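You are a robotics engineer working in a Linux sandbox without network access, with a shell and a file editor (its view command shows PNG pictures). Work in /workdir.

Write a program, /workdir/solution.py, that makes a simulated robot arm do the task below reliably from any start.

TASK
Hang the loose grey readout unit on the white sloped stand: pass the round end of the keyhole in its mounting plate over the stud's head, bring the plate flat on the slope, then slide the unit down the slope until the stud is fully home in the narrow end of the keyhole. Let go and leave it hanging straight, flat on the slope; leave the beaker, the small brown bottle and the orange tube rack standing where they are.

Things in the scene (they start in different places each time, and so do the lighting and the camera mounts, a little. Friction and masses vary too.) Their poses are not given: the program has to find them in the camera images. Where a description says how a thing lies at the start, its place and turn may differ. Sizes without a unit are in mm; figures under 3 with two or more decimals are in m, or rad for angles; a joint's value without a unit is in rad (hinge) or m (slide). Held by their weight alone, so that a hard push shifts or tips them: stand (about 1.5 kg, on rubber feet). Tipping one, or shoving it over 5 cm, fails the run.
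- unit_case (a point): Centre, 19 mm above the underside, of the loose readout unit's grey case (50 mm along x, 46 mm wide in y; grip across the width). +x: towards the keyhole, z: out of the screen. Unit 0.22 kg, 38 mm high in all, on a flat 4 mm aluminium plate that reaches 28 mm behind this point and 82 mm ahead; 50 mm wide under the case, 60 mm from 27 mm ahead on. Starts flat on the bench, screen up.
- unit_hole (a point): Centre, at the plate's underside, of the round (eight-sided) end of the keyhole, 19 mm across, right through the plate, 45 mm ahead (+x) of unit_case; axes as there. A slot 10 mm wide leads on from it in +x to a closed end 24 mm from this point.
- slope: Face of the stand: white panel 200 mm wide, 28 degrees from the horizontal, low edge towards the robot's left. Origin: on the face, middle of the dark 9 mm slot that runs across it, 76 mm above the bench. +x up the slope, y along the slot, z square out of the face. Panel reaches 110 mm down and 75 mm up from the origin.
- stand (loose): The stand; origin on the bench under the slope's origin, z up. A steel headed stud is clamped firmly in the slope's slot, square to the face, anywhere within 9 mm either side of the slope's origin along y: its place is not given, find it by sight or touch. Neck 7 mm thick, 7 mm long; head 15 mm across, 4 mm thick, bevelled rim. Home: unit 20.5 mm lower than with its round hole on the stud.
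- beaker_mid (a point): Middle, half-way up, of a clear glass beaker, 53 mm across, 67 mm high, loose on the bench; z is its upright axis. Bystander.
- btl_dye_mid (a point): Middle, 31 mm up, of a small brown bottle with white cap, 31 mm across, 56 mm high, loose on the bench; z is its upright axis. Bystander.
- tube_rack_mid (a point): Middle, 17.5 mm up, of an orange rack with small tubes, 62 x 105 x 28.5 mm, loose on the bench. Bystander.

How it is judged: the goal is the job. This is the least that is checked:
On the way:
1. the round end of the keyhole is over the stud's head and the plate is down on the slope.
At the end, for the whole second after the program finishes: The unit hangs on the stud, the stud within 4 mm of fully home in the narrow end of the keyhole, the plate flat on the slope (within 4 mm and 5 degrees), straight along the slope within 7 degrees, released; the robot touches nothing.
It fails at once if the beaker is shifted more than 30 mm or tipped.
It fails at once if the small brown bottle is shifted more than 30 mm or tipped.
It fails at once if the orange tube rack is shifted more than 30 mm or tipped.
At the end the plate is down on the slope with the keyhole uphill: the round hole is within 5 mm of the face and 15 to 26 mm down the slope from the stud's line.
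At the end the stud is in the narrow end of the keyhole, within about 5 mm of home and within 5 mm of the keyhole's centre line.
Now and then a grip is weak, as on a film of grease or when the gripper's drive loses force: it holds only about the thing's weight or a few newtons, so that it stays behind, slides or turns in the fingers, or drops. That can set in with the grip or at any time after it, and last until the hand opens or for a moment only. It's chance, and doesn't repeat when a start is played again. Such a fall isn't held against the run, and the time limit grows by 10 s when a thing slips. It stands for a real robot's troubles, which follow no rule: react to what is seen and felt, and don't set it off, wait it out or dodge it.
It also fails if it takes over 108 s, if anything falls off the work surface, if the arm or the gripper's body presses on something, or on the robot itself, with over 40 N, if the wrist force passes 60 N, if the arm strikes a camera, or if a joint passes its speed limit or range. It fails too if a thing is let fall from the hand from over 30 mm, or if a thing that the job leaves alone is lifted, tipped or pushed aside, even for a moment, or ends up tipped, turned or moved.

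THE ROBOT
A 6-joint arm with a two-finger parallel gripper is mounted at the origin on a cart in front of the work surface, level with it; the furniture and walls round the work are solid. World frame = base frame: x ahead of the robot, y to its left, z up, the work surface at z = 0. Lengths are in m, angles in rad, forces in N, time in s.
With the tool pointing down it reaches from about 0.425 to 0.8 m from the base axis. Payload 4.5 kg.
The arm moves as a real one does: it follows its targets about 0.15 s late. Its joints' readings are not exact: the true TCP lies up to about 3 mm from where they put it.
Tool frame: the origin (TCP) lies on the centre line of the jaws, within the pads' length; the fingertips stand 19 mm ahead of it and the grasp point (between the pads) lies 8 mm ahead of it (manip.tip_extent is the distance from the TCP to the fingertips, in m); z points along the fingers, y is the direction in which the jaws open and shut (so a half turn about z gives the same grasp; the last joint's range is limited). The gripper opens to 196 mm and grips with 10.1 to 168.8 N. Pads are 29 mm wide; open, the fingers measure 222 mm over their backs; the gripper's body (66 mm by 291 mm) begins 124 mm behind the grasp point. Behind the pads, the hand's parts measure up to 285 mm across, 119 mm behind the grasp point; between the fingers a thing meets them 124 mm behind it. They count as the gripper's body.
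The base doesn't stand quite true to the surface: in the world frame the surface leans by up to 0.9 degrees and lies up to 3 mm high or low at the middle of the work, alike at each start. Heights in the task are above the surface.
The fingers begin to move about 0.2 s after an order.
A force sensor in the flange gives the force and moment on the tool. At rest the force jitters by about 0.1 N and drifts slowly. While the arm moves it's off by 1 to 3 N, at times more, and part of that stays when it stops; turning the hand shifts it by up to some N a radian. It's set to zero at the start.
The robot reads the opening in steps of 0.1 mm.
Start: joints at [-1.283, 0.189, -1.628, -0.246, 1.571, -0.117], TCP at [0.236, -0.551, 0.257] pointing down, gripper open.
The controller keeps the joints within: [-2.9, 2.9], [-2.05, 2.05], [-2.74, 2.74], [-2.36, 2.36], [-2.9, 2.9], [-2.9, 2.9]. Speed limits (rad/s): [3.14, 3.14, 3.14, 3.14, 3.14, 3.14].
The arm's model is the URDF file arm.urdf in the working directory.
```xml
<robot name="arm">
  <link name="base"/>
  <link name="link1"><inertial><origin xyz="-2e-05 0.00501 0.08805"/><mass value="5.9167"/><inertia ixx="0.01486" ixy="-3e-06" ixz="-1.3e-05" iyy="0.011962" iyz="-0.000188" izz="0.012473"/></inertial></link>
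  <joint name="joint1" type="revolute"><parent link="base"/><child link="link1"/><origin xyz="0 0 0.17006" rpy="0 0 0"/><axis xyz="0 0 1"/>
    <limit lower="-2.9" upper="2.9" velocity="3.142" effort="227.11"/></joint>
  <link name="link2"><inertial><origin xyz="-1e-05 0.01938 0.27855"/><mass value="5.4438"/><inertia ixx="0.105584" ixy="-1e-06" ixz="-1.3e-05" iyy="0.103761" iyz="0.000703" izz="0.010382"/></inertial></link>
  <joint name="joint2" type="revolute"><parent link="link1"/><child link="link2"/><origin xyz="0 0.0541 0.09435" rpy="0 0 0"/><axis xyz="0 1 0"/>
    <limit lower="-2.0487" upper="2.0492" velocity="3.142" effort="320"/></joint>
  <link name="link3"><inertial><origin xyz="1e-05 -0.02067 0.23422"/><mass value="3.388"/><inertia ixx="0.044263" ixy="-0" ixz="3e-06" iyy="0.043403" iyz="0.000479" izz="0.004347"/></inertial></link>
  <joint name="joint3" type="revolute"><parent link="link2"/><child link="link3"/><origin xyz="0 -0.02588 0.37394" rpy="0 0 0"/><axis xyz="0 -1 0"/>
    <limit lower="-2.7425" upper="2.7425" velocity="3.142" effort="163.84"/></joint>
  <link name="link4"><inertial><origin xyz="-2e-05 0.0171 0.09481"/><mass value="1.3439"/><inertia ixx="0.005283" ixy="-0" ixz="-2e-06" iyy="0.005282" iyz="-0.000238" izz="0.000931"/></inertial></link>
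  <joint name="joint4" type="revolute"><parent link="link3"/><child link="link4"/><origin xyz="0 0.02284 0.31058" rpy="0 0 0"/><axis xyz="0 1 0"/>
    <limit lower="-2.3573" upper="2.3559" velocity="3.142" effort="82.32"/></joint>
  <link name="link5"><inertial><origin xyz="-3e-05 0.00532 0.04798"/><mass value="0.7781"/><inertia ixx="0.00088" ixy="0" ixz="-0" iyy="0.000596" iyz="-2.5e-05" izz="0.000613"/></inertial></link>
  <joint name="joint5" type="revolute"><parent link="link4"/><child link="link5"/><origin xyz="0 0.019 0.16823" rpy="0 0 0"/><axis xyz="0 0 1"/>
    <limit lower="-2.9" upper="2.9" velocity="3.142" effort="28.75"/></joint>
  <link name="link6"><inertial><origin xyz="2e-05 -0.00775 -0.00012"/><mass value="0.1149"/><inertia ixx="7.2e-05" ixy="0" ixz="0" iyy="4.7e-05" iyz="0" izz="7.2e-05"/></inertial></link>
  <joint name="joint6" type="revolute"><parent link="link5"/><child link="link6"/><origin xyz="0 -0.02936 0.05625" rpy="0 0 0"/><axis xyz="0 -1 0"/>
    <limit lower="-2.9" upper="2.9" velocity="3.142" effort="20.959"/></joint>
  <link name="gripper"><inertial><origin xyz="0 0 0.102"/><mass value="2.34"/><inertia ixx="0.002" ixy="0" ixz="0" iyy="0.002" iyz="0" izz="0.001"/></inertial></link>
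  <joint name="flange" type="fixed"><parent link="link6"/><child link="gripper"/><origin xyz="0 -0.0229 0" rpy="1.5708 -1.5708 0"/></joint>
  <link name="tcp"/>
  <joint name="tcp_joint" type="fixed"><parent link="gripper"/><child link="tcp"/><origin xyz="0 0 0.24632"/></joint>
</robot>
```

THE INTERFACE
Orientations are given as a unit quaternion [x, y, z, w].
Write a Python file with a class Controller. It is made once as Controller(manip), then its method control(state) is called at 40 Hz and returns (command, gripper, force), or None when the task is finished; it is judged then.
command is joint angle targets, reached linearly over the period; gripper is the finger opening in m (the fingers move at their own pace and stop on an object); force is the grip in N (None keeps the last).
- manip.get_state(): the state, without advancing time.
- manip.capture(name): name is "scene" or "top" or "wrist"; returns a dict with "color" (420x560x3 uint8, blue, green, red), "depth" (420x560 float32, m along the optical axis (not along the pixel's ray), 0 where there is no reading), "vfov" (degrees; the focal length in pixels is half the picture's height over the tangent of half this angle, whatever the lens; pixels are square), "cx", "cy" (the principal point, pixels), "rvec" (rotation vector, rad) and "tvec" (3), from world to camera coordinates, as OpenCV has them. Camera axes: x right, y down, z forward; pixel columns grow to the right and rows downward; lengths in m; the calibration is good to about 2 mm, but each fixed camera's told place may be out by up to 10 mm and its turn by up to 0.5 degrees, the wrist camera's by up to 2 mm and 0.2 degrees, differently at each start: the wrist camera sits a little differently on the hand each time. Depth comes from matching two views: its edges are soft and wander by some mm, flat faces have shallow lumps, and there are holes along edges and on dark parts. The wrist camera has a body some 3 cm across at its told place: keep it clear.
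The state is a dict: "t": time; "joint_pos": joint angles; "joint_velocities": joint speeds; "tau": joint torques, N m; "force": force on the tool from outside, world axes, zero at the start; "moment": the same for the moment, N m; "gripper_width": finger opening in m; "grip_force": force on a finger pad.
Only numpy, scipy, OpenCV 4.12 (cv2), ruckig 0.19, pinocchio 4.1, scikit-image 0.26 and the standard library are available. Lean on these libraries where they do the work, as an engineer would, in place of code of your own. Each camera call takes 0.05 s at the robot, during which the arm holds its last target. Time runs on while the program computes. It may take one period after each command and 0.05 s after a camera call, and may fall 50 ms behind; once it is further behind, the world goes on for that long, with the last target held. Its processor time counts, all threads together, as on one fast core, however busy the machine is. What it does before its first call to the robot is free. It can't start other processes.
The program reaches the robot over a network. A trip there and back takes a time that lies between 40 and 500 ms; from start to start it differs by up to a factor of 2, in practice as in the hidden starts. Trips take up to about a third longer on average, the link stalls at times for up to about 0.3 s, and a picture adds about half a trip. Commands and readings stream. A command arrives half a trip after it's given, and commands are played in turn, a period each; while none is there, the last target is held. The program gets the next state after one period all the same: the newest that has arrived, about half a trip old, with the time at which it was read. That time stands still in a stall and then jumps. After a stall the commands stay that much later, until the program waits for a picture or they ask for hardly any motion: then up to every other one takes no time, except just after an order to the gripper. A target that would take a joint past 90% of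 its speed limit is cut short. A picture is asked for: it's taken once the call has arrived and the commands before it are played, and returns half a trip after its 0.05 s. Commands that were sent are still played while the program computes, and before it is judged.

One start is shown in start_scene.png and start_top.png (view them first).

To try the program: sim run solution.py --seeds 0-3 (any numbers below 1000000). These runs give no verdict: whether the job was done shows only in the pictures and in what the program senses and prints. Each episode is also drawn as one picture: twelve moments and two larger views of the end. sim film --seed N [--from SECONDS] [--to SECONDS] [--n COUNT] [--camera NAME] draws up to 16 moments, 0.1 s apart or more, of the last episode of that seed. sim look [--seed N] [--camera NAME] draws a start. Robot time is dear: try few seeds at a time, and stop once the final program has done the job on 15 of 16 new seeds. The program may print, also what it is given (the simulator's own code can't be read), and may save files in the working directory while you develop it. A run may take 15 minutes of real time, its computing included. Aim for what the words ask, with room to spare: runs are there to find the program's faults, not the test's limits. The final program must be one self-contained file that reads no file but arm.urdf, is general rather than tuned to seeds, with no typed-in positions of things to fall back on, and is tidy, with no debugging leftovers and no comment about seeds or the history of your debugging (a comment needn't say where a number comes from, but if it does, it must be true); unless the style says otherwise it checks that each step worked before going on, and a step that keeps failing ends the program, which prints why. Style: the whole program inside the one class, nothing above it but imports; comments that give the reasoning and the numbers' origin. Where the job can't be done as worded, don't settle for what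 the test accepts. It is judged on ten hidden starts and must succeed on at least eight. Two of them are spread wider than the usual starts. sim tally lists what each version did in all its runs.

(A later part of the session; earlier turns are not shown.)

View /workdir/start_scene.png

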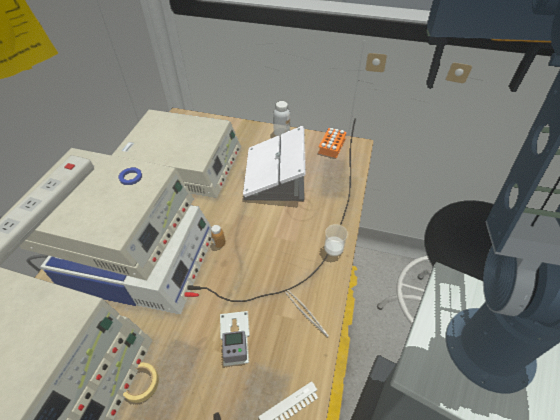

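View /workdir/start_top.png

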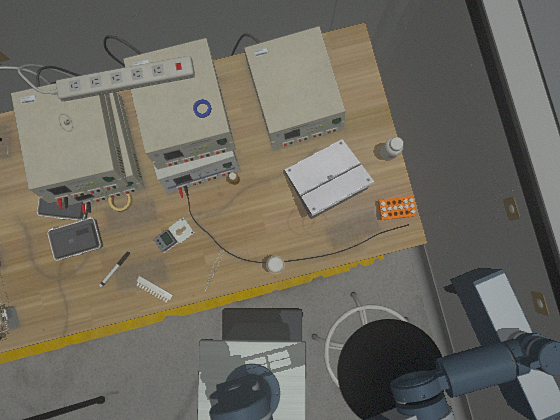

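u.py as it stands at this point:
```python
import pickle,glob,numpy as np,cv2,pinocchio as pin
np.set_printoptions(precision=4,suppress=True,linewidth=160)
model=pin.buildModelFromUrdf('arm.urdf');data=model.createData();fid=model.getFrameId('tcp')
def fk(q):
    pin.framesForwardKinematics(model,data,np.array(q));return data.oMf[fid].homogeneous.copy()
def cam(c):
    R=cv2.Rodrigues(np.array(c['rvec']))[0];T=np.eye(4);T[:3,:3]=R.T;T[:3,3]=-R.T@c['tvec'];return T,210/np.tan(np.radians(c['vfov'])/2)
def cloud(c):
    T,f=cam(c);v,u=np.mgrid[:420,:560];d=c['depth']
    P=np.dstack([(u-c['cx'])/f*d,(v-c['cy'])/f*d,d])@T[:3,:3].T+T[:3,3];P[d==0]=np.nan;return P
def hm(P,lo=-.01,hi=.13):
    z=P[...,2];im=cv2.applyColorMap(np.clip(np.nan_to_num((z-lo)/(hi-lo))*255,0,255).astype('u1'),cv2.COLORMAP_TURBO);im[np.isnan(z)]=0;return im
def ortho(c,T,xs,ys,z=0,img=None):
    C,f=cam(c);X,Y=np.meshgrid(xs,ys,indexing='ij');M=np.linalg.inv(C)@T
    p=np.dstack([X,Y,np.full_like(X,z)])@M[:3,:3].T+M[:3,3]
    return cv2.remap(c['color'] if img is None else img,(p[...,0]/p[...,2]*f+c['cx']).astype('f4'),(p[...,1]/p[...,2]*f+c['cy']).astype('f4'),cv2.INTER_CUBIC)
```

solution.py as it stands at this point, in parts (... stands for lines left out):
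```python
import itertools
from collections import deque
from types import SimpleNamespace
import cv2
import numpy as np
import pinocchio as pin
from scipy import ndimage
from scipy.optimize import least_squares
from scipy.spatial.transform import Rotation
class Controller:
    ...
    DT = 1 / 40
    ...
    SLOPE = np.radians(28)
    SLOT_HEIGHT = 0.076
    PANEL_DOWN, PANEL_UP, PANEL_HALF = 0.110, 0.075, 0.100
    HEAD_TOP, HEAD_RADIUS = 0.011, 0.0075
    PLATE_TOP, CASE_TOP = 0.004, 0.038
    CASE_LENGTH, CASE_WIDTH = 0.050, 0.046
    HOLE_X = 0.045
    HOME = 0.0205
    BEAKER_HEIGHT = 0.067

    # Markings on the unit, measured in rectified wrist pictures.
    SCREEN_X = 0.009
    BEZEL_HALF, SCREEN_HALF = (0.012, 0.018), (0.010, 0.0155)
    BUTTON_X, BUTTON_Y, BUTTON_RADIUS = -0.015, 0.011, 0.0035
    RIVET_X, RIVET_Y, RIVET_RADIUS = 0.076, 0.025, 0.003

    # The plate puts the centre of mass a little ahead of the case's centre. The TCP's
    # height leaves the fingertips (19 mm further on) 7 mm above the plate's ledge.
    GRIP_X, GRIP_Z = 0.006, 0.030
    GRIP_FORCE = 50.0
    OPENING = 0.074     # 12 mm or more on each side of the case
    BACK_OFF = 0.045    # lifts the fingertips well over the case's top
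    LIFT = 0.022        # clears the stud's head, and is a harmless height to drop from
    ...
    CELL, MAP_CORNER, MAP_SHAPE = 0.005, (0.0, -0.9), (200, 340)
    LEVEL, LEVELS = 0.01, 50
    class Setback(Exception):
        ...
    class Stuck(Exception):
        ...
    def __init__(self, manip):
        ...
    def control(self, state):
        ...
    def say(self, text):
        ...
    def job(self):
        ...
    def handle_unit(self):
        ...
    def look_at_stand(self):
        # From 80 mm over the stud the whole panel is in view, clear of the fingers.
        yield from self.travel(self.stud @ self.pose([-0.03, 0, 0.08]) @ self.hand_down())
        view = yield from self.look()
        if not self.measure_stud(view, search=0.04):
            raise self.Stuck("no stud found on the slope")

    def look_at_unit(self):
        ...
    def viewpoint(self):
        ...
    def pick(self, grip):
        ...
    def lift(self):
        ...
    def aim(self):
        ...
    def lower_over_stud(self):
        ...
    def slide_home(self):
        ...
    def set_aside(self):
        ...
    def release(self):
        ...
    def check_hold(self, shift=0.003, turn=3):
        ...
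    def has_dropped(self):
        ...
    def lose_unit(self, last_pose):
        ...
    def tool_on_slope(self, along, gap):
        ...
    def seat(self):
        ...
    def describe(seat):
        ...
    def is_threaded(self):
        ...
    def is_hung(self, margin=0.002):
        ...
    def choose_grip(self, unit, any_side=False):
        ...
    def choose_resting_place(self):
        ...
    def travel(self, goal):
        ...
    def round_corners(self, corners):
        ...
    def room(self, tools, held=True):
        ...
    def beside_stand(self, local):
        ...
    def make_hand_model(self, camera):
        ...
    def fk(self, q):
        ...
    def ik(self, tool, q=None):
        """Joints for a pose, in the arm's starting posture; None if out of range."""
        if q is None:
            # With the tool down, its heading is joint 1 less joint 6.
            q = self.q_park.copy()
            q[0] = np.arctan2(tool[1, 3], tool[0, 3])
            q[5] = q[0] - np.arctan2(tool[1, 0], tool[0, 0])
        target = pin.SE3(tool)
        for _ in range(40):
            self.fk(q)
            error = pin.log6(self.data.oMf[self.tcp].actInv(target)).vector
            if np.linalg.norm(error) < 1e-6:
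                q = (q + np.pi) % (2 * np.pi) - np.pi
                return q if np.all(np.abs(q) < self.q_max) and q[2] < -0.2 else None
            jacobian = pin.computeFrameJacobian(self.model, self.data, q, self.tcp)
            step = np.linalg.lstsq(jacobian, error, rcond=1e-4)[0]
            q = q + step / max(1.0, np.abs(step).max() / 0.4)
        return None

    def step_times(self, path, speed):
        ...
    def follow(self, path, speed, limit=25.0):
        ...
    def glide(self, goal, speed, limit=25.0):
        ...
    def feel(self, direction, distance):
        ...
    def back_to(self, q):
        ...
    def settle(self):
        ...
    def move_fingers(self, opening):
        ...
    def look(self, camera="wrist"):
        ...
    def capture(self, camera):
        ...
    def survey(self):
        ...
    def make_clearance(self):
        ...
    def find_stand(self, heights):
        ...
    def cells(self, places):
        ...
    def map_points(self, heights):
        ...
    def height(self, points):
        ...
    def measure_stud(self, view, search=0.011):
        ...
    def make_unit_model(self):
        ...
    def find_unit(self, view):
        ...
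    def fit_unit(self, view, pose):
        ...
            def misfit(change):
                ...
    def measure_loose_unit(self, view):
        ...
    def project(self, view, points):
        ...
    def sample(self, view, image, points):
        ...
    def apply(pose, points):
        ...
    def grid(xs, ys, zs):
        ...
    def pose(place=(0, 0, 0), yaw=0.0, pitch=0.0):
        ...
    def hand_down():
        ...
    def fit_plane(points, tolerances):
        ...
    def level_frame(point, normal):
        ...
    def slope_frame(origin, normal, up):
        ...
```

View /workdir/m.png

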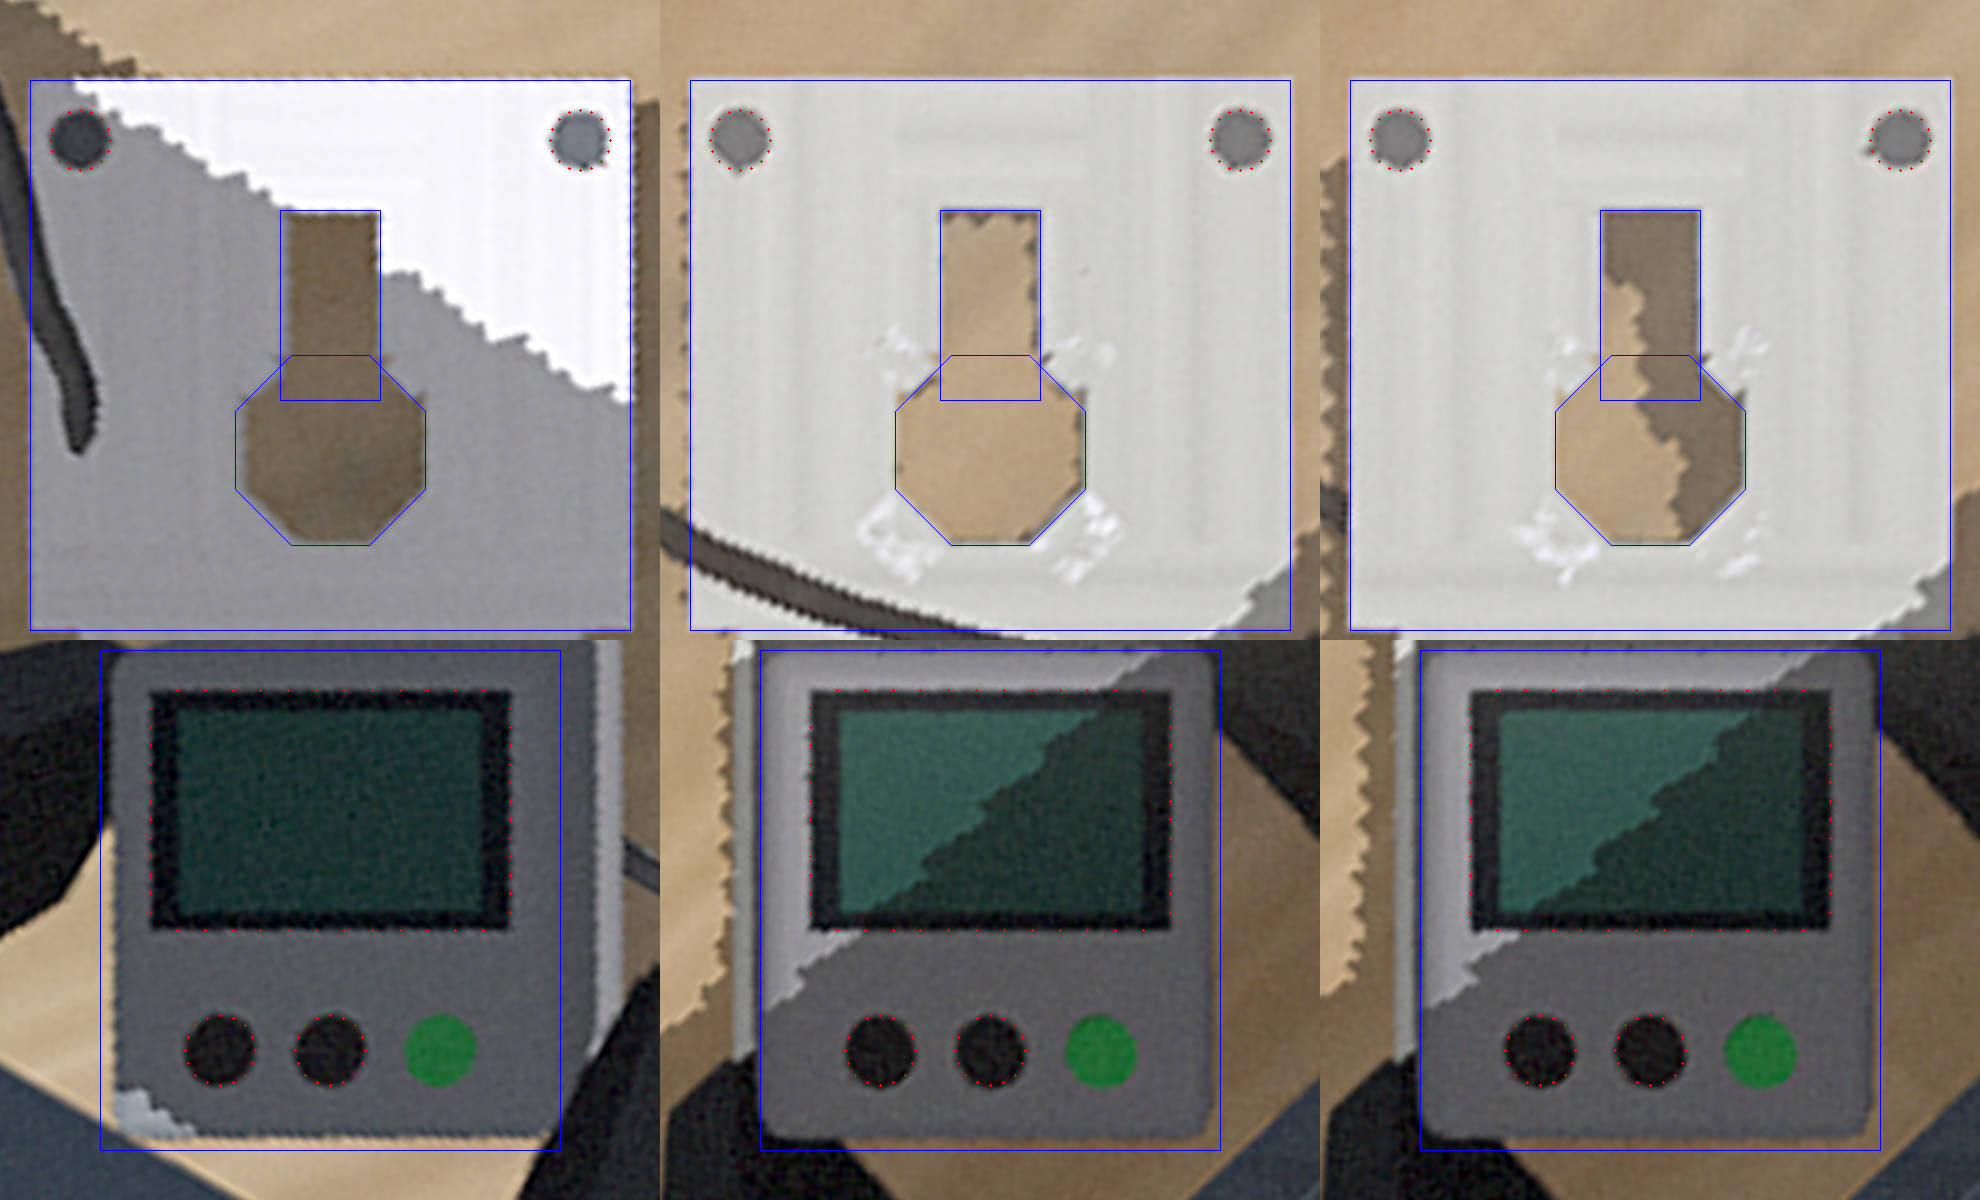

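```bash
cd /workdir; python3 - <<'E'
s=open('solution.py').read()
s=s.replace('''        yield from self.travel(self.stud @ self.pose([-0.03, 0, 0.08]) @ self.hand_down())
''','''        # A hand held more upright than square to the slope reaches further.
        for lean in (0, 0.2, 0.4, self.SLOPE):
            tool = self.stud @ self.pose([-0.03, 0, 0.08], pitch=lean) @ self.hand_down()
            if self.ik(tool) is not None and self.room([tool]) > 0.01:
                break
        yield from self.travel(tool)
''')
s=s.replace("q[2] < -0.2","q[2] < -0.3")
s=s.replace("BEZEL_HALF, SCREEN_HALF = (0.012, 0.018), (0.010, 0.0155)","BEZEL_HALF = (0.012, 0.018)")
open('solution.py','w').write(s)
E
cat > dev.py <<'E'
import sys,pickle,time,os,numpy as np
sys.path.insert(0,'/workdir')
import solution
class Tap:
    def __init__(s,m,o):s.m=m;s.o=o;s.tip_extent=m.tip_extent
    def capture(s,n):
        c=s.m.capture(n);s.o.caps.append(dict(c,name=n,q=s.o.q.copy(),st=s.o.state,stud=s.o.stud,unit=s.o.unit,in_hand=s.o.in_hand,where=s.o.where()));return c
class Controller(solution.Controller):
    def __init__(s,m):
        s.caps=[];s.log=[];super().__init__(Tap(m,s))
    def where(s):
        f=sys._getframe(1);n=[]
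        while f:
            if f.f_code.co_filename.endswith('solution.py'):n.append(f.f_code.co_name)
            f=f.f_back
        return '/'.join(n[::-1][2:])
    def control(s,st):
        try:r=super().control(st)
        except Exception:
            import traceback;traceback.print_exc(file=sys.stdout);r=None
        g=s.script;n=[]
        while g is not None and hasattr(g,'gi_code'):n.append(g.gi_code.co_name);g=g.gi_yieldfrom
        s.log.append((st,s.q.copy(),'/'.join(n[1:])))
        if r is None:
            f='d/r%d.pkl'%(time.time()*1000%1e8);print(f);pickle.dump((s.caps,s.log),open(f,'wb'))
        return r
E
sim run dev.py --seeds 0-3
```

```text
seed 0: ran (40.15 s, 0.64 s of it while the program computed)
  peaks (forces smoothed over 0.04 s; joint_speed as a share of its limit): {'wrist_N': 4.29, 'joint_speed': 0.48}
  printed:
    [ 28.9 s] lowered: hole -1.1 mm along, -0.1 across, 0.1 up; tilt 0.4, skew -0.1 degrees
    [ 34.9 s] slid: hole -21.3 mm along, 0.0 across, 1.4 up; tilt 0.5, skew -0.1 degrees
    [ 38.4 s] let go: hole -21.5 mm along, -0.7 across, 0.1 up; tilt 0.5, skew -0.1 degrees
    [ 38.4 s] the unit hangs on the stud
    d/r17552585.pkl
seed 1: ran (40.31 s, 0.43 s of it while the program computed)
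  peaks (forces smoothed over 0.04 s; joint_speed as a share of its limit): {'wrist_N': 7.98, 'joint_speed': 0.48}
  printed:
    [ 28.7 s] lowered: hole -0.4 mm along, 0.5 across, 0.2 up; tilt 0.2, skew -0.2 degrees
    [ 34.9 s] slid: hole -21.2 mm along, 0.2 across, 0.7 up; tilt 0.5, skew 0.0 degrees
    [ 38.5 s] let go: hole -20.8 mm along, 0.2 across, 0.2 up; tilt 0.0, skew -0.0 degrees
    [ 38.5 s] the unit hangs on the stud
    d/r17552476.pkl
seed 2: ran (19.56 s, 0.4 s of it while the program computed)
  peaks (forces smoothed over 0.04 s; joint_speed as a share of its limit): {'wrist_N': 3.2, 'joint_speed': 0.49}
  printed:
    [ 17.7 s] giving up: no clear way for the hand
    d/r17522030.pkl
seed 3: ran (52.84 s, 0.41 s of it while the program computed)
  peaks (forces smoothed over 0.04 s; joint_speed as a share of its limit): {'wrist_N': 7.52, 'joint_speed': 0.51}
  printed:
    [ 16.4 s] setback: the unit slipped 22 mm and 0 degrees
    [ 39.7 s] lowered: hole -1.7 mm along, -1.1 across, 0.3 up; tilt 0.2, skew 0.0 degrees
    [ 42.8 s] slid: hole -5.6 mm along, 0.7 across, 0.3 up; tilt 0.2, skew -0.0 degrees
    [ 47.9 s] slid: hole -20.9 mm along, 0.6 across, 0.6 up; tilt 0.3, skew 0.1 degrees
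    [ 51.2 s] let go: hole -20.5 mm along, 0.8 across, -0.1 up; tilt 0.1, skew -0.0 degrees
    [ 51.2 s] the unit hangs on the stud
    d/r17580955.pkl
seed 0 drawn, picture: /workdir/pics/film_14_0.png
seed 1 drawn, picture: /workdir/pics/film_14_1.png
seed 2 drawn, picture: /workdir/pics/film_14_2.png
seed 3 drawn, picture: /workdir/pics/film_14_3.png
4 run
```

View /workdir/pics/film_14_3.png

```bash
cd /workdir; cat > lg.py <<'E'
from u import *
import sys
C,L=pickle.load(open(sys.argv[1],'rb'));t0,t1=float(sys.argv[2]),float(sys.argv[3]);step=int(sys.argv[4])
S=[c['stud'] for c in C if c['stud'] is not None and c['st']['t']<=t1][-1];Si=np.linalg.inv(S)
if len(sys.argv)>5:Si=np.eye(4)
np.set_printoptions(precision=1,suppress=True,floatmode='fixed')
for st,q,w in L[::step]:
    if t0<=st['t']<=t1:print('%.2f'%st['t'],(Si@fk(q))[:3,3]*1e3,(Si@fk(st['joint_pos']))[:3,3]*1e3,'F',Si[:3,:3]@st['force'],'%.1f %.0f'%(st['gripper_width']*1e3,st['grip_force']),w.replace('handle_unit/',''))
E
python3 lg.py d/r17580955.pkl 33 47 6;python3 lg.py d/r17552585.pkl 23 35 6; python3 lg.py d/r17580955.pkl 12 16.5 8 w
```

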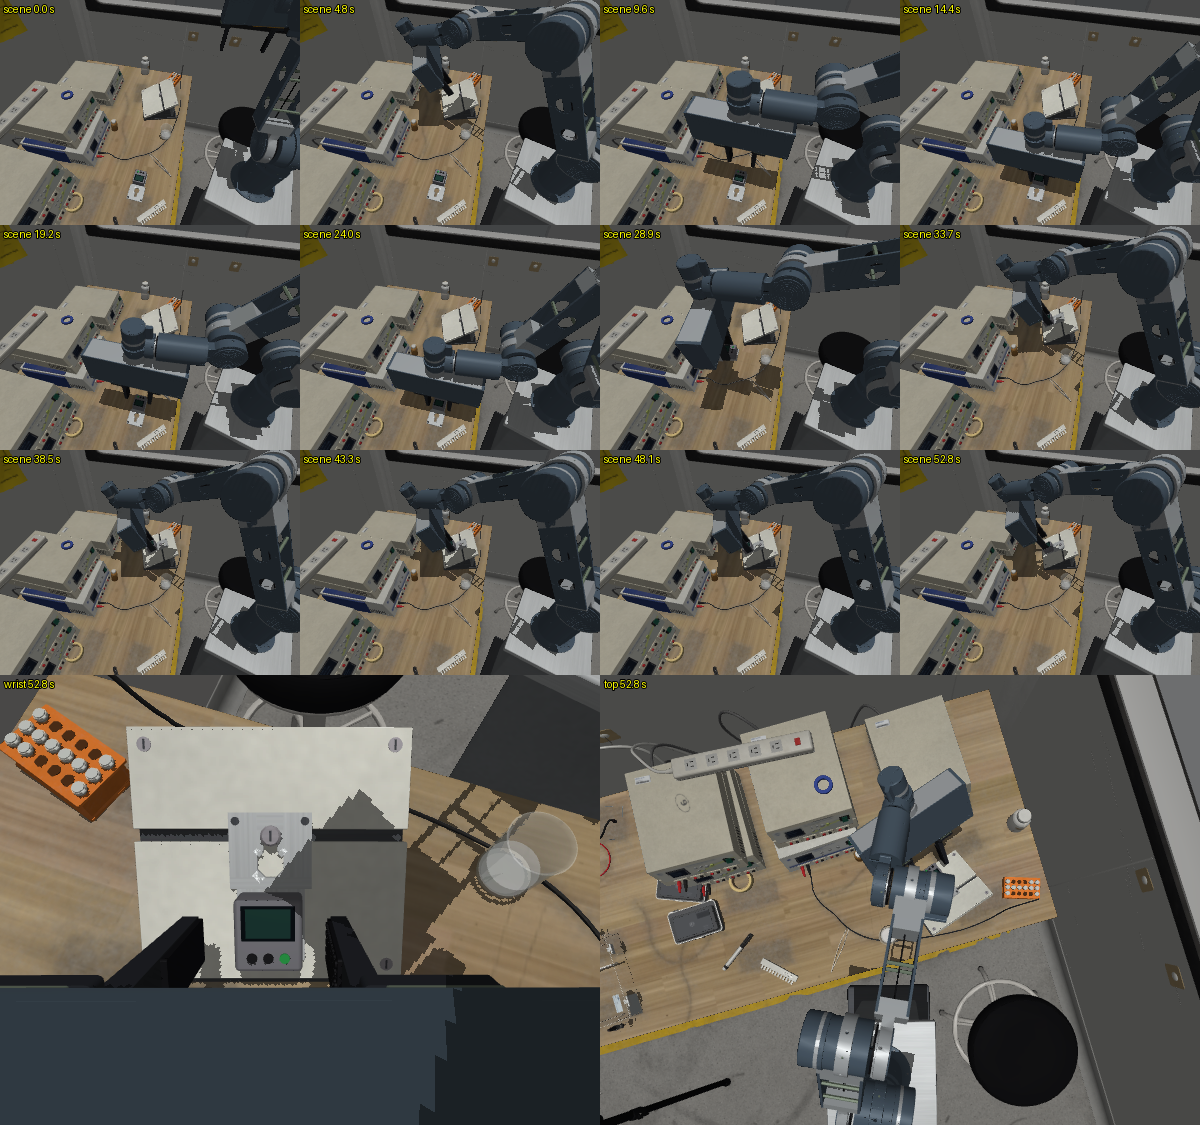

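```text
33.05 [-59.0  -1.1  50.9] [-92.9  -1.2  52.4] F [-1.5  1.8 -2.9] 45.8 50 aim/glide/follow
33.21 [-48.9  -1.2  50.1] [-86.3  -0.9  52.5] F [-0.8  1.6 -3.4] 45.8 50 aim/glide/follow
33.36 [-42.4  -1.2  49.5] [-78.1  -1.0  52.2] F [-0.2  2.5 -3.2] 45.8 50 aim/glide/follow
33.50 [-40.5  -1.3  49.4] [-67.6  -1.0  51.6] F [-0.2  2.1 -3.1] 45.8 50 aim/glide/follow
33.66 [-40.5  -1.3  49.4] [-55.7  -1.0  50.7] F [-1.2  1.5 -2.8] 45.8 50 aim/check_hold/look/settle
33.81 [-40.5  -1.3  49.4] [-46.8  -1.1  50.0] F [-0.6  1.7 -2.9] 45.8 50 aim/check_hold/look/settle
33.96 [-40.5  -1.3  49.4] [-41.8  -1.2  49.5] F [-0.3  2.1 -2.9] 45.8 50 aim/check_hold/look/settle
34.11 [-40.5  -1.3  49.4] [-40.7  -1.3  49.4] F [-0.8  1.9 -3.1] 45.8 50 aim/check_hold/look/settle
34.87 [-40.5  -1.3  49.3] [-40.5  -1.2  49.3] F [-1.2  1.9 -3.0] 45.8 50 lower_over_stud/glide/follow
35.02 [-40.5  -1.3  48.9] [-40.5  -1.2  49.4] F [-1.2  1.8 -3.0] 45.8 50 lower_over_stud/glide/follow
35.13 [-40.5  -1.3  48.1] [-40.5  -1.2  49.4] F [-1.3  2.0 -3.2] 45.8 50 lower_over_stud/glide/follow
35.32 [-40.5  -1.2  47.1] [-40.5  -1.2  49.4] F [-1.3  1.8 -3.0] 45.8 50 lower_over_stud/glide/follow
35.46 [-40.5  -1.2  45.8] [-40.5  -1.2  49.2] F [-1.0  1.6 -2.9] 45.8 50 lower_over_stud/glide/follow
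35.61 [-40.5  -1.2  44.3] [-40.5  -1.2  48.7] F [-0.9  1.8 -2.8] 45.8 50 lower_over_stud/glide/follow
35.77 [-40.5  -1.2  42.7] [-40.5  -1.2  48.1] F [-0.8  2.3 -2.4] 45.8 50 lower_over_stud/glide/follow
35.91 [-40.5  -1.2  41.1] [-40.4  -1.1  47.3] F [-1.0  1.9 -2.5] 45.8 50 lower_over_stud/glide/follow
36.07 [-40.5  -1.2  39.5] [-40.4  -1.1  46.1] F [-0.5  2.2 -2.8] 45.8 50 lower_over_stud/glide/follow
36.21 [-40.5  -1.2  38.1] [-40.5  -1.2  44.3] F [ 0.1  1.6 -2.9] 45.8 50 lower_over_stud/glide/follow
36.36 [-40.5  -1.2  36.9] [-40.5  -1.2  42.5] F [-0.4  1.2 -2.8] 45.8 50 lower_over_stud/glide/follow
36.52 [-40.5  -1.2  35.9] [-40.5  -1.2  40.7] F [-0.5  1.6 -2.9] 45.8 50 lower_over_stud/glide/follow
36.67 [-40.5  -1.2  35.2] [-40.5  -1.2  39.2] F [-0.1  1.9 -2.6] 45.8 50 lower_over_stud/glide/follow
36.80 [-40.5  -1.2  34.8] [-40.5  -1.2  37.9] F [-0.3  2.0 -2.7] 45.8 50 lower_over_stud/glide/follow
36.92 [-40.5  -1.2  34.8] [-40.5  -1.2  36.9] F [ 0.0  1.8 -2.8] 45.8 50 lower_over_stud/feel/settle
37.08 [-40.5  -1.2  34.8] [-40.6  -1.2  36.0] F [-0.7  1.9 -2.5] 45.8 50 lower_over_stud/feel/settle
37.22 [-40.5  -1.2  34.8] [-40.5  -1.2  35.2] F [-0.7  1.9 -2.2] 45.8 50 lower_over_stud/feel/settle
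37.42 [-40.5  -1.2  34.7] [-40.6  -1.2  34.9] F [-0.3  1.8 -2.1] 45.8 50 lower_over_stud/feel
37.53 [-40.5  -1.2  34.5] [-40.6  -1.2  34.8] F [-0.5  2.0 -2.2] 45.8 50 lower_over_stud/feel
37.70 [-40.5  -1.2  34.4] [-40.5  -1.2  34.8] F [-0.6  2.2 -2.1] 45.8 50 lower_over_stud/feel
37.85 [-40.5  -1.2  34.2] [-40.6  -1.2  34.8] F [-0.5  2.3 -2.2] 45.8 50 lower_over_stud/feel
38.01 [-40.5  -1.2  34.0] [-40.6  -1.3  34.7] F [-0.3  1.7 -2.3] 45.8 50 lower_over_stud/feel
38.17 [-40.5  -1.2  33.8] [-40.6  -1.2  34.5] F [-0.3  2.2 -2.7] 45.8 50 lower_over_stud/feel
38.30 [-40.5  -1.2  33.6] [-40.5  -1.2  34.3] F [-0.1  2.5 -2.2] 45.8 50 lower_over_stud/feel
38.45 [-40.5  -1.2  33.5] [-40.5  -1.2  34.1] F [-0.2  2.3 -2.4] 45.8 50 lower_over_stud/feel
38.62 [-40.5  -1.2  33.3] [-40.6  -1.2  34.1] F [ 0.0  2.5 -1.2] 45.8 50 lower_over_stud/feel
38.74 [-40.5  -1.2  33.1] [-40.6  -1.1  34.0] F [ 0.0  2.0 -0.3] 45.8 50 lower_over_stud/feel
38.92 [-40.7  -1.0  34.0] [-40.7  -1.0  33.9] F [0.5 1.4 1.8] 45.8 50 lower_over_stud/check_hold/look/settle
39.67 [-40.7  -1.0  34.0] [-40.8  -0.8  33.9] F [1.2 0.3 6.3] 45.8 50 slide_home/glide/follow
39.84 [-40.7  -0.5  34.0] [-40.8  -0.9  33.9] F [1.1 0.4 6.2] 45.8 50 slide_home/glide/follow
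39.99 [-40.7  -0.0  34.1] [-40.8  -0.9  33.8] F [1.1 0.5 6.2] 45.8 50 slide_home/glide/follow
40.13 [-40.8   0.0  34.1] [-40.8  -0.8  33.9] F [1.1 0.7 6.1] 45.8 50 slide_home/glide/follow
40.29 [-41.4   0.0  34.1] [-40.8  -0.9  33.9] F [0.7 0.1 6.4] 45.8 50 slide_home/glide/follow
40.43 [-42.6   0.0  34.1] [-40.8  -0.7  33.9] F [-1.2  1.0  3.2] 45.8 50 slide_home/glide/follow
40.59 [-44.2   0.0  34.1] [-40.7  -0.3  33.9] F [-0.2  0.7  3.7] 45.8 50 slide_home/glide/follow
40.74 [-46.3   0.0  34.1] [-40.8   0.1  33.9] F [1.0 0.1 3.1] 45.8 50 slide_home/glide/follow
40.88 [-48.5   0.0  34.1] [-41.3   0.6  33.9] F [1.5 1.0 2.2] 45.8 50 slide_home/glide/follow
41.02 [-50.9   0.0  34.1] [-42.7   0.6  33.9] F [1.1 2.1 1.8] 45.8 50 slide_home/glide/follow
41.19 [-53.1   0.0  34.1] [-44.7   0.4  34.0] F [0.2 2.2 0.5] 45.8 50 slide_home/glide/follow
41.33 [-45.9   0.2  33.9] [-46.8   0.2  34.0] F [0.3 1.7 0.1] 45.8 50 slide_home/check_hold/look/settle
41.49 [-45.9   0.2  33.9] [-49.2  -0.0  34.0] F [ 0.8  2.0 -0.6] 45.8 50 slide_home/check_hold/look/settle
41.61 [-45.9   0.2  33.9] [-50.9  -0.0  34.0] F [ 0.1  1.8 -0.3] 45.8 50 slide_home/check_hold/look/settle
41.77 [-45.9   0.2  33.9] [-52.2  -0.3  33.9] F [-3.4  2.4  1.7] 45.8 50 slide_home/check_hold/look/settle
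41.94 [-45.9   0.2  33.9] [-47.5  -0.4  33.9] F [-0.9  1.7  1.2] 45.8 50 slide_home/check_hold/look/settle
42.09 [-45.9   0.2  33.9] [-46.5  -0.2  33.9] F [-1.6  2.0  0.6] 45.8 50 slide_home/check_hold/look/settle
42.88 [-45.9   0.2  34.0] [-45.9   0.2  33.9] F [-1.8  1.2  0.8] 45.8 50 slide_home/glide/follow
43.04 [-45.9  -0.2  34.0] [-45.9   0.2  33.9] F [-1.8  1.3  0.5] 45.8 50 slide_home/glide/follow
43.18 [-45.9  -0.4  34.1] [-45.9   0.3  33.9] F [-1.7  1.1  1.4] 45.8 50 slide_home/glide/follow
43.34 [-46.3  -0.4  34.1] [-45.9   0.2  33.9] F [-1.5  1.2  1.1] 45.8 50 slide_home/glide/follow
43.48 [-47.4  -0.4  34.1] [-45.8   0.2  33.9] F [-1.6  2.1  0.5] 45.8 50 slide_home/glide/follow
43.64 [-49.0  -0.4  34.1] [-45.2  -0.1  34.1] F [-0.6  1.9 -2.7] 45.8 50 slide_home/glide/follow
43.74 [-51.0  -0.4  34.1] [-45.3  -0.2  34.1] F [-0.1  1.6 -2.8] 45.8 50 slide_home/glide/follow
43.94 [-53.2  -0.4  34.1] [-46.2   0.1  34.1] F [-0.2  1.7 -1.6] 45.8 50 slide_home/glide/follow
44.09 [-55.4  -0.4  34.1] [-47.6   0.0  34.1] F [ 0.1  1.5 -1.8] 45.8 50 slide_home/glide/follow
44.24 [-57.3  -0.4  34.1] [-49.6  -0.2  34.1] F [ 0.4  1.4 -1.5] 45.8 50 slide_home/glide/follow
44.35 [-58.8  -0.4  34.1] [-51.3  -0.3  34.0] F [-0.4  1.5 -1.3] 45.8 50 slide_home/glide/follow
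44.54 [-59.6  -0.4  34.1] [-54.1  -0.4  34.0] F [ 0.4  1.3 -2.0] 45.8 50 slide_home/glide/follow
44.67 [-59.8  -0.4  34.1] [-55.9  -0.5  34.0] F [-0.3  1.8 -2.1] 45.8 50 slide_home/feel/settle
44.84 [-59.8  -0.4  34.1] [-57.9  -0.4  34.0] F [ 0.1  1.7 -2.1] 45.8 50 slide_home/feel/settle
44.98 [-59.8  -0.4  34.1] [-59.1  -0.5  34.0] F [ 0.5  1.7 -2.2] 45.8 50 slide_home/feel/settle
45.14 [-59.8  -0.4  34.1] [-59.7  -0.4  34.0] F [ 0.1  1.9 -2.7] 45.8 50 slide_home/feel
45.29 [-60.0  -0.4  34.1] [-59.8  -0.5  34.0] F [ 0.3  2.0 -2.8] 45.8 50 slide_home/feel
45.43 [-60.2  -0.4  34.1] [-59.8  -0.4  34.0] F [ 0.3  1.7 -3.1] 45.8 50 slide_home/feel
45.58 [-60.3  -0.4  34.1] [-59.8  -0.4  34.0] F [ 0.2  1.8 -3.0] 45.8 50 slide_home/feel
45.74 [-60.5  -0.4  34.1] [-59.9  -0.4  34.0] F [ 0.1  1.4 -3.2] 45.8 50 slide_home/feel
45.87 [-60.7  -0.4  34.1] [-60.0  -0.4  34.1] F [ 0.1  1.9 -2.9] 45.8 50 slide_home/feel
46.02 [-60.9  -0.4  34.1] [-60.2  -0.4  34.0] F [-0.1  1.9 -3.3] 45.8 50 slide_home/feel
46.18 [-61.1  -0.4  34.1] [-60.4  -0.4  34.1] F [ 0.0  1.7 -3.6] 45.8 50 slide_home/feel
46.34 [-61.2  -0.4  34.1] [-60.6  -0.4  34.0] F [ 0.1  1.6 -3.5] 45.8 50 slide_home/feel
46.48 [-61.4  -0.4  34.1] [-60.8  -0.4  34.1] F [-0.2  2.1 -3.5] 45.8 50 slide_home/feel
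46.63 [-61.6  -0.4  34.1] [-61.0  -0.4  34.1] F [ 0.3  2.3 -3.3] 45.8 50 slide_home/feel
46.79 [-61.8  -0.4  34.1] [-61.1  -0.4  34.0] F [ 1.2  1.9 -2.9] 45.8 50 slide_home/feel
46.92 [-62.0  -0.4  34.1] [-61.2  -0.4  34.0] F [ 2.2  2.1 -2.7] 45.8 50 slide_home/feel
23.52 [-40.0   0.4  48.5] [-40.0   0.4  48.4] F [-3.5 10.1 -2.9] 45.8 45 lower_over_stud/glide/follow
23.70 [-40.0   0.4  48.2] [-40.0   0.5  48.5] F [-3.5 10.5 -2.6] 45.8 45 lower_over_stud/glide/follow
23.85 [-40.0   0.4  47.6] [-40.1   0.4  48.5] F [-3.6 10.4 -2.9] 45.8 45 lower_over_stud/glide/follow
23.97 [-40.1   0.4  46.7] [-40.1   0.4  48.5] F [-3.5 10.3 -2.9] 45.8 45 lower_over_stud/glide/follow
24.06 [-40.1   0.4  45.6] [-40.0   0.4  48.4] F [-3.6 10.5 -3.0] 45.8 45 lower_over_stud/glide/follow
24.28 [-40.1   0.4  44.2] [-40.1   0.4  48.3] F [-3.8 10.5 -2.6] 45.8 45 lower_over_stud/glide/follow
24.43 [-40.1   0.4  42.6] [-40.0   0.4  47.8] F [-3.3 11.0 -2.5] 45.8 45 lower_over_stud/glide/follow
24.61 [-40.1   0.4  41.0] [-40.0   0.4  47.8] F [-3.3 10.4 -2.1] 45.8 45 lower_over_stud/glide/follow
24.75 [-40.1   0.4  39.4] [-40.0   0.4  47.2] F [-2.6  9.9 -2.8] 45.8 45 lower_over_stud/glide/follow
24.91 [-40.1   0.4  37.9] [-40.0   0.4  46.1] F [-2.7  9.8 -2.6] 45.8 45 lower_over_stud/glide/follow
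25.06 [-40.1   0.4  36.5] [-40.1   0.4  44.8] F [-3.1 10.5 -2.5] 45.8 45 lower_over_stud/glide/follow
25.20 [-40.1   0.4  35.4] [-40.1   0.4  43.5] F [-3.2 10.0 -2.8] 45.8 45 lower_over_stud/glide/follow
25.33 [-40.1   0.4  34.5] [-40.1   0.4  42.0] F [-3.1  9.8 -2.7] 45.8 45 lower_over_stud/glide/follow
25.51 [-40.1   0.4  34.0] [-40.1   0.4  40.1] F [-2.8 10.4 -2.0] 45.8 45 lower_over_stud/glide/follow
25.66 [-40.1   0.4  33.8] [-40.1   0.4  38.6] F [-3.2 10.1 -2.2] 45.8 45 lower_over_stud/glide/follow
25.81 [-40.1   0.4  33.8] [-40.1   0.4  37.2] F [-2.6 10.2 -2.0] 45.8 45 lower_over_stud/feel/settle
25.96 [-40.1   0.4  33.8] [-40.1   0.4  35.9] F [-2.8 10.7 -2.0] 45.8 45 lower_over_stud/feel/settle
26.11 [-40.1   0.4  33.8] [-40.1   0.5  35.0] F [-2.9 10.6 -1.6] 45.8 45 lower_over_stud/feel/settle
26.22 [-40.1   0.4  33.8] [-40.1   0.5  34.5] F [-2.9 10.3 -2.7] 45.8 45 lower_over_stud/feel/settle
26.38 [-40.1   0.4  33.8] [-40.2   0.4  33.9] F [-3.0 10.6 -2.6] 45.8 45 lower_over_stud/feel/settle
26.54 [-40.1   0.4  33.6] [-40.1   0.5  33.9] F [-2.7 10.4 -2.6] 45.8 45 lower_over_stud/feel
26.71 [-40.1   0.4  33.5] [-40.1   0.4  33.8] F [-2.8 10.6 -2.9] 45.8 45 lower_over_stud/feel
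26.86 [-40.1   0.4  33.3] [-40.1   0.4  33.8] F [-2.6 10.5 -2.8] 45.8 45 lower_over_stud/feel
26.92 [-40.1   0.4  33.1] [-40.1   0.5  33.8] F [-2.7 10.6 -2.8] 45.8 45 lower_over_stud/feel
27.16 [-40.1   0.4  32.9] [-40.2   0.4  33.7] F [-2.9 10.7 -2.8] 45.8 45 lower_over_stud/feel
27.31 [-40.1   0.4  32.7] [-40.1   0.4  33.4] F [-3.2 10.6 -2.9] 45.8 45 lower_over_stud/feel
27.43 [-40.1   0.4  32.6] [-40.1   0.4  33.4] F [-3.3 10.5 -2.5] 45.8 45 lower_over_stud/feel
27.60 [-40.1   0.4  32.4] [-40.1   0.5  33.3] F [-3.0 10.3 -2.0] 45.8 45 lower_over_stud/feel
27.72 [-40.1   0.4  32.2] [-40.2   0.4  33.2] F [-3.1 10.3 -2.1] 45.8 45 lower_over_stud/feel
27.88 [-40.1   0.4  32.0] [-40.2   0.5  33.1] F [-2.6  9.9 -0.8] 45.8 45 lower_over_stud/feel
28.05 [-40.2   0.5  33.1] [-40.2   0.5  33.1] F [-2.1  9.8  0.9] 45.8 45 lower_over_stud/feel/back_to
28.89 [-40.2   0.5  33.1] [-39.9   0.5  32.5] F [-3.5 10.4 -1.0] 45.8 45 slide_home/glide/follow
29.06 [-40.3   0.5  33.2] [-39.9   0.5  32.4] F [-3.1  9.9 -2.4] 45.8 45 slide_home/glide/follow
29.19 [-40.4   0.5  33.3] [-39.9   0.6  32.7] F [-2.9 10.4 -2.5] 45.8 45 slide_home/glide/follow
29.33 [-40.6   0.5  33.3] [-39.9   0.7  32.8] F [-3.0 10.4 -2.5] 45.8 45 slide_home/glide/follow
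29.52 [-41.4   0.5  33.3] [-40.0   0.6  33.3] F [-2.9  9.9 -2.9] 45.8 45 slide_home/glide/follow
29.61 [-42.8   0.5  33.3] [-40.0   0.7  33.8] F [-3.2  9.9 -3.0] 45.8 45 slide_home/glide/follow
29.77 [-44.5   0.5  33.3] [-40.3   0.6  33.6] F [-3.3  9.7 -2.9] 45.8 45 slide_home/glide/follow
29.96 [-46.7   0.5  33.3] [-40.7   0.5  33.4] F [-3.2  9.7 -2.6] 45.8 45 slide_home/glide/follow
30.07 [-49.0   0.5  33.3] [-41.1   0.6  33.4] F [-3.0 10.3 -2.5] 45.8 45 slide_home/glide/follow
30.15 [-51.3   0.5  33.3] [-41.6   0.6  33.4] F [-2.8 10.1 -2.3] 45.8 45 slide_home/glide/follow
30.41 [-53.6   0.5  33.3] [-44.2   0.7  33.3] F [-3.3 10.5 -2.6] 45.8 45 slide_home/glide/follow
30.55 [-55.6   0.5  33.3] [-45.8   0.7  33.3] F [-3.0 10.7 -2.8] 45.8 45 slide_home/glide/follow
30.71 [-57.1   0.5  33.3] [-46.8   0.7  33.3] F [-2.4 10.1 -2.2] 45.8 45 slide_home/glide/follow
30.86 [-58.2   0.5  33.3] [-48.9   0.6  33.3] F [-2.6 10.2 -2.4] 45.8 45 slide_home/glide/follow
31.00 [-58.8   0.5  33.3] [-51.1   0.5  33.3] F [-2.7 10.5 -2.6] 45.8 45 slide_home/glide/follow
31.14 [-58.8   0.5  33.3] [-53.3   0.5  33.3] F [-2.8 10.3 -2.1] 45.8 45 slide_home/feel/settle
31.32 [-58.8   0.5  33.3] [-55.6   0.5  33.4] F [-3.3 10.4 -2.8] 45.8 45 slide_home/feel/settle
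31.41 [-58.8   0.5  33.3] [-56.6   0.6  33.3] F [-3.0 10.1 -2.5] 45.8 45 slide_home/feel/settle
31.61 [-58.8   0.5  33.3] [-58.1   0.5  33.3] F [-2.6 10.1 -2.6] 45.8 45 slide_home/feel/settle
31.77 [-58.8   0.5  33.3] [-58.7   0.5  33.3] F [-2.8 10.0 -2.6] 45.8 45 slide_home/feel/settle
31.82 [-58.9   0.5  33.3] [-58.8   0.5  33.3] F [-2.6 10.3 -2.3] 45.8 45 slide_home/feel
32.01 [-59.1   0.5  33.3] [-58.8   0.5  33.4] F [-2.6 10.2 -2.5] 45.8 45 slide_home/feel
32.21 [-59.3   0.5  33.3] [-58.8   0.5  33.3] F [-2.7 10.3 -2.4] 45.8 45 slide_home/feel
32.36 [-59.5   0.5  33.3] [-58.8   0.6  33.4] F [-2.9 10.4 -2.3] 45.8 45 slide_home/feel
32.52 [-59.6   0.5  33.3] [-58.9   0.6  33.3] F [-2.6 10.3 -2.8] 45.8 45 slide_home/feel
32.67 [-59.8   0.5  33.3] [-59.0   0.5  33.3] F [-2.6 10.8 -2.6] 45.8 45 slide_home/feel
32.82 [-60.0   0.5  33.3] [-59.3   0.5  33.4] F [-2.2 10.4 -2.3] 45.8 45 slide_home/feel
32.94 [-60.2   0.5  33.3] [-59.5   0.5  33.3] F [-1.9 10.2 -2.6] 45.8 45 slide_home/feel
33.09 [-60.4   0.5  33.3] [-59.6   0.5  33.3] F [-2.2 10.2 -2.2] 45.8 45 slide_home/feel
33.27 [-60.5   0.5  33.3] [-59.8   0.6  33.3] F [-2.3 10.5 -2.3] 45.8 45 slide_home/feel
33.38 [-60.7   0.5  33.3] [-59.9   0.6  33.3] F [-2.6 10.1 -2.3] 45.8 45 slide_home/feel
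33.56 [-60.9   0.5  33.3] [-60.2   0.5  33.3] F [-2.2 10.2 -2.4] 45.8 45 slide_home/feel
33.71 [-61.1   0.5  33.3] [-60.3   0.5  33.3] F [-1.3 10.0 -2.4] 45.8 45 slide_home/feel
33.86 [-61.3   0.5  33.3] [-60.4   0.6  33.3] F [-0.2  9.8 -2.5] 45.8 45 slide_home/feel
33.99 [-60.5   0.5  33.1] [-60.6   0.6  33.2] F [ 0.2 10.1 -2.8] 45.8 45 slide_home/check_hold/look/settle
34.87 [-60.5   0.5  33.1] [-61.0   0.4  33.1] F [-1.7 10.7 -0.7] 45.8 45 release/move_fingers
12.07 [402.6 224.7  78.7] [402.7 224.7  80.1] F [-2.3 -2.6 -0.9] 74.0 0 pick/glide/follow
12.28 [402.6 224.7  73.6] [402.7 224.7  80.0] F [-2.2 -2.3 -0.8] 74.0 0 pick/glide/follow
12.47 [402.5 224.6  65.3] [402.7 224.7  79.8] F [-2.4 -2.6 -0.6] 74.0 0 pick/glide/follow
12.66 [402.4 224.6  55.6] [402.7 224.7  77.6] F [-2.4 -2.6 -0.5] 74.0 0 pick/glide/follow
12.87 [402.3 224.5  46.2] [402.6 224.7  71.3] F [-2.5 -2.0 -0.3] 74.0 0 pick/glide/follow
13.07 [402.3 224.5  38.9] [402.5 224.6  62.1] F [-2.5 -2.8 -0.4] 74.0 0 pick/glide/follow
13.28 [402.3 224.5  35.2] [402.4 224.6  52.5] F [-2.8 -3.1 -0.9] 74.0 0 pick/glide/follow
13.47 [402.2 224.5  34.9] [402.3 224.6  45.0] F [-2.0 -2.3 -0.3] 74.0 0 pick/move_fingers
13.68 [402.2 224.5  34.9] [402.2 224.5  38.1] F [-2.2 -2.2 -0.5] 74.0 0 pick/move_fingers
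13.88 [402.2 224.5  34.9] [402.2 224.5  35.3] F [-2.4 -2.4 -0.7] 74.0 0 pick/move_fingers
14.07 [402.2 224.5  34.9] [402.2 224.5  35.0] F [-2.5 -2.0 -0.4] 60.3 0 pick/move_fingers
14.27 [402.2 224.5  34.9] [402.3 224.5  35.0] F [-2.6 -1.7 -0.7] 45.8 50 pick/move_fingers
14.47 [402.3 224.5  38.5] [402.3 224.5  35.1] F [-2.2 -2.2  0.1] 45.9 6 lift/glide/follow
14.67 [402.4 224.5  48.1] [402.3 224.6  35.0] F [-2.0 -1.6  0.2] 45.9 6 lift/glide/follow
14.87 [402.4 224.6  55.9] [401.9 224.5  35.0] F [-2.0 -1.9 -0.6] 45.9 6 lift/glide/follow
15.07 [402.4 224.6  56.9] [401.5 224.2  40.6] F [-2.9 -3.4 -1.9] 45.9 6 lift/check_hold/look/settle
15.27 [402.4 224.6  56.9] [402.3 224.5  50.4] F [-2.8 -2.3 -1.4] 45.9 6 lift/check_hold/look/settle
15.47 [402.4 224.6  56.9] [402.5 224.6  56.4] F [-2.2 -2.5 -1.9] 45.8 6 lift/check_hold/look/settle
15.68 [402.4 224.6  56.9] [402.5 224.6  56.9] F [-1.6 -2.2 -1.8] 45.6 6 lift/check_hold/look/settle
16.50 [402.4 224.6  56.9] [402.5 224.6  57.0] F [-1.8 -2.2 -1.4] 45.6 6 set_aside/glide/follow
```

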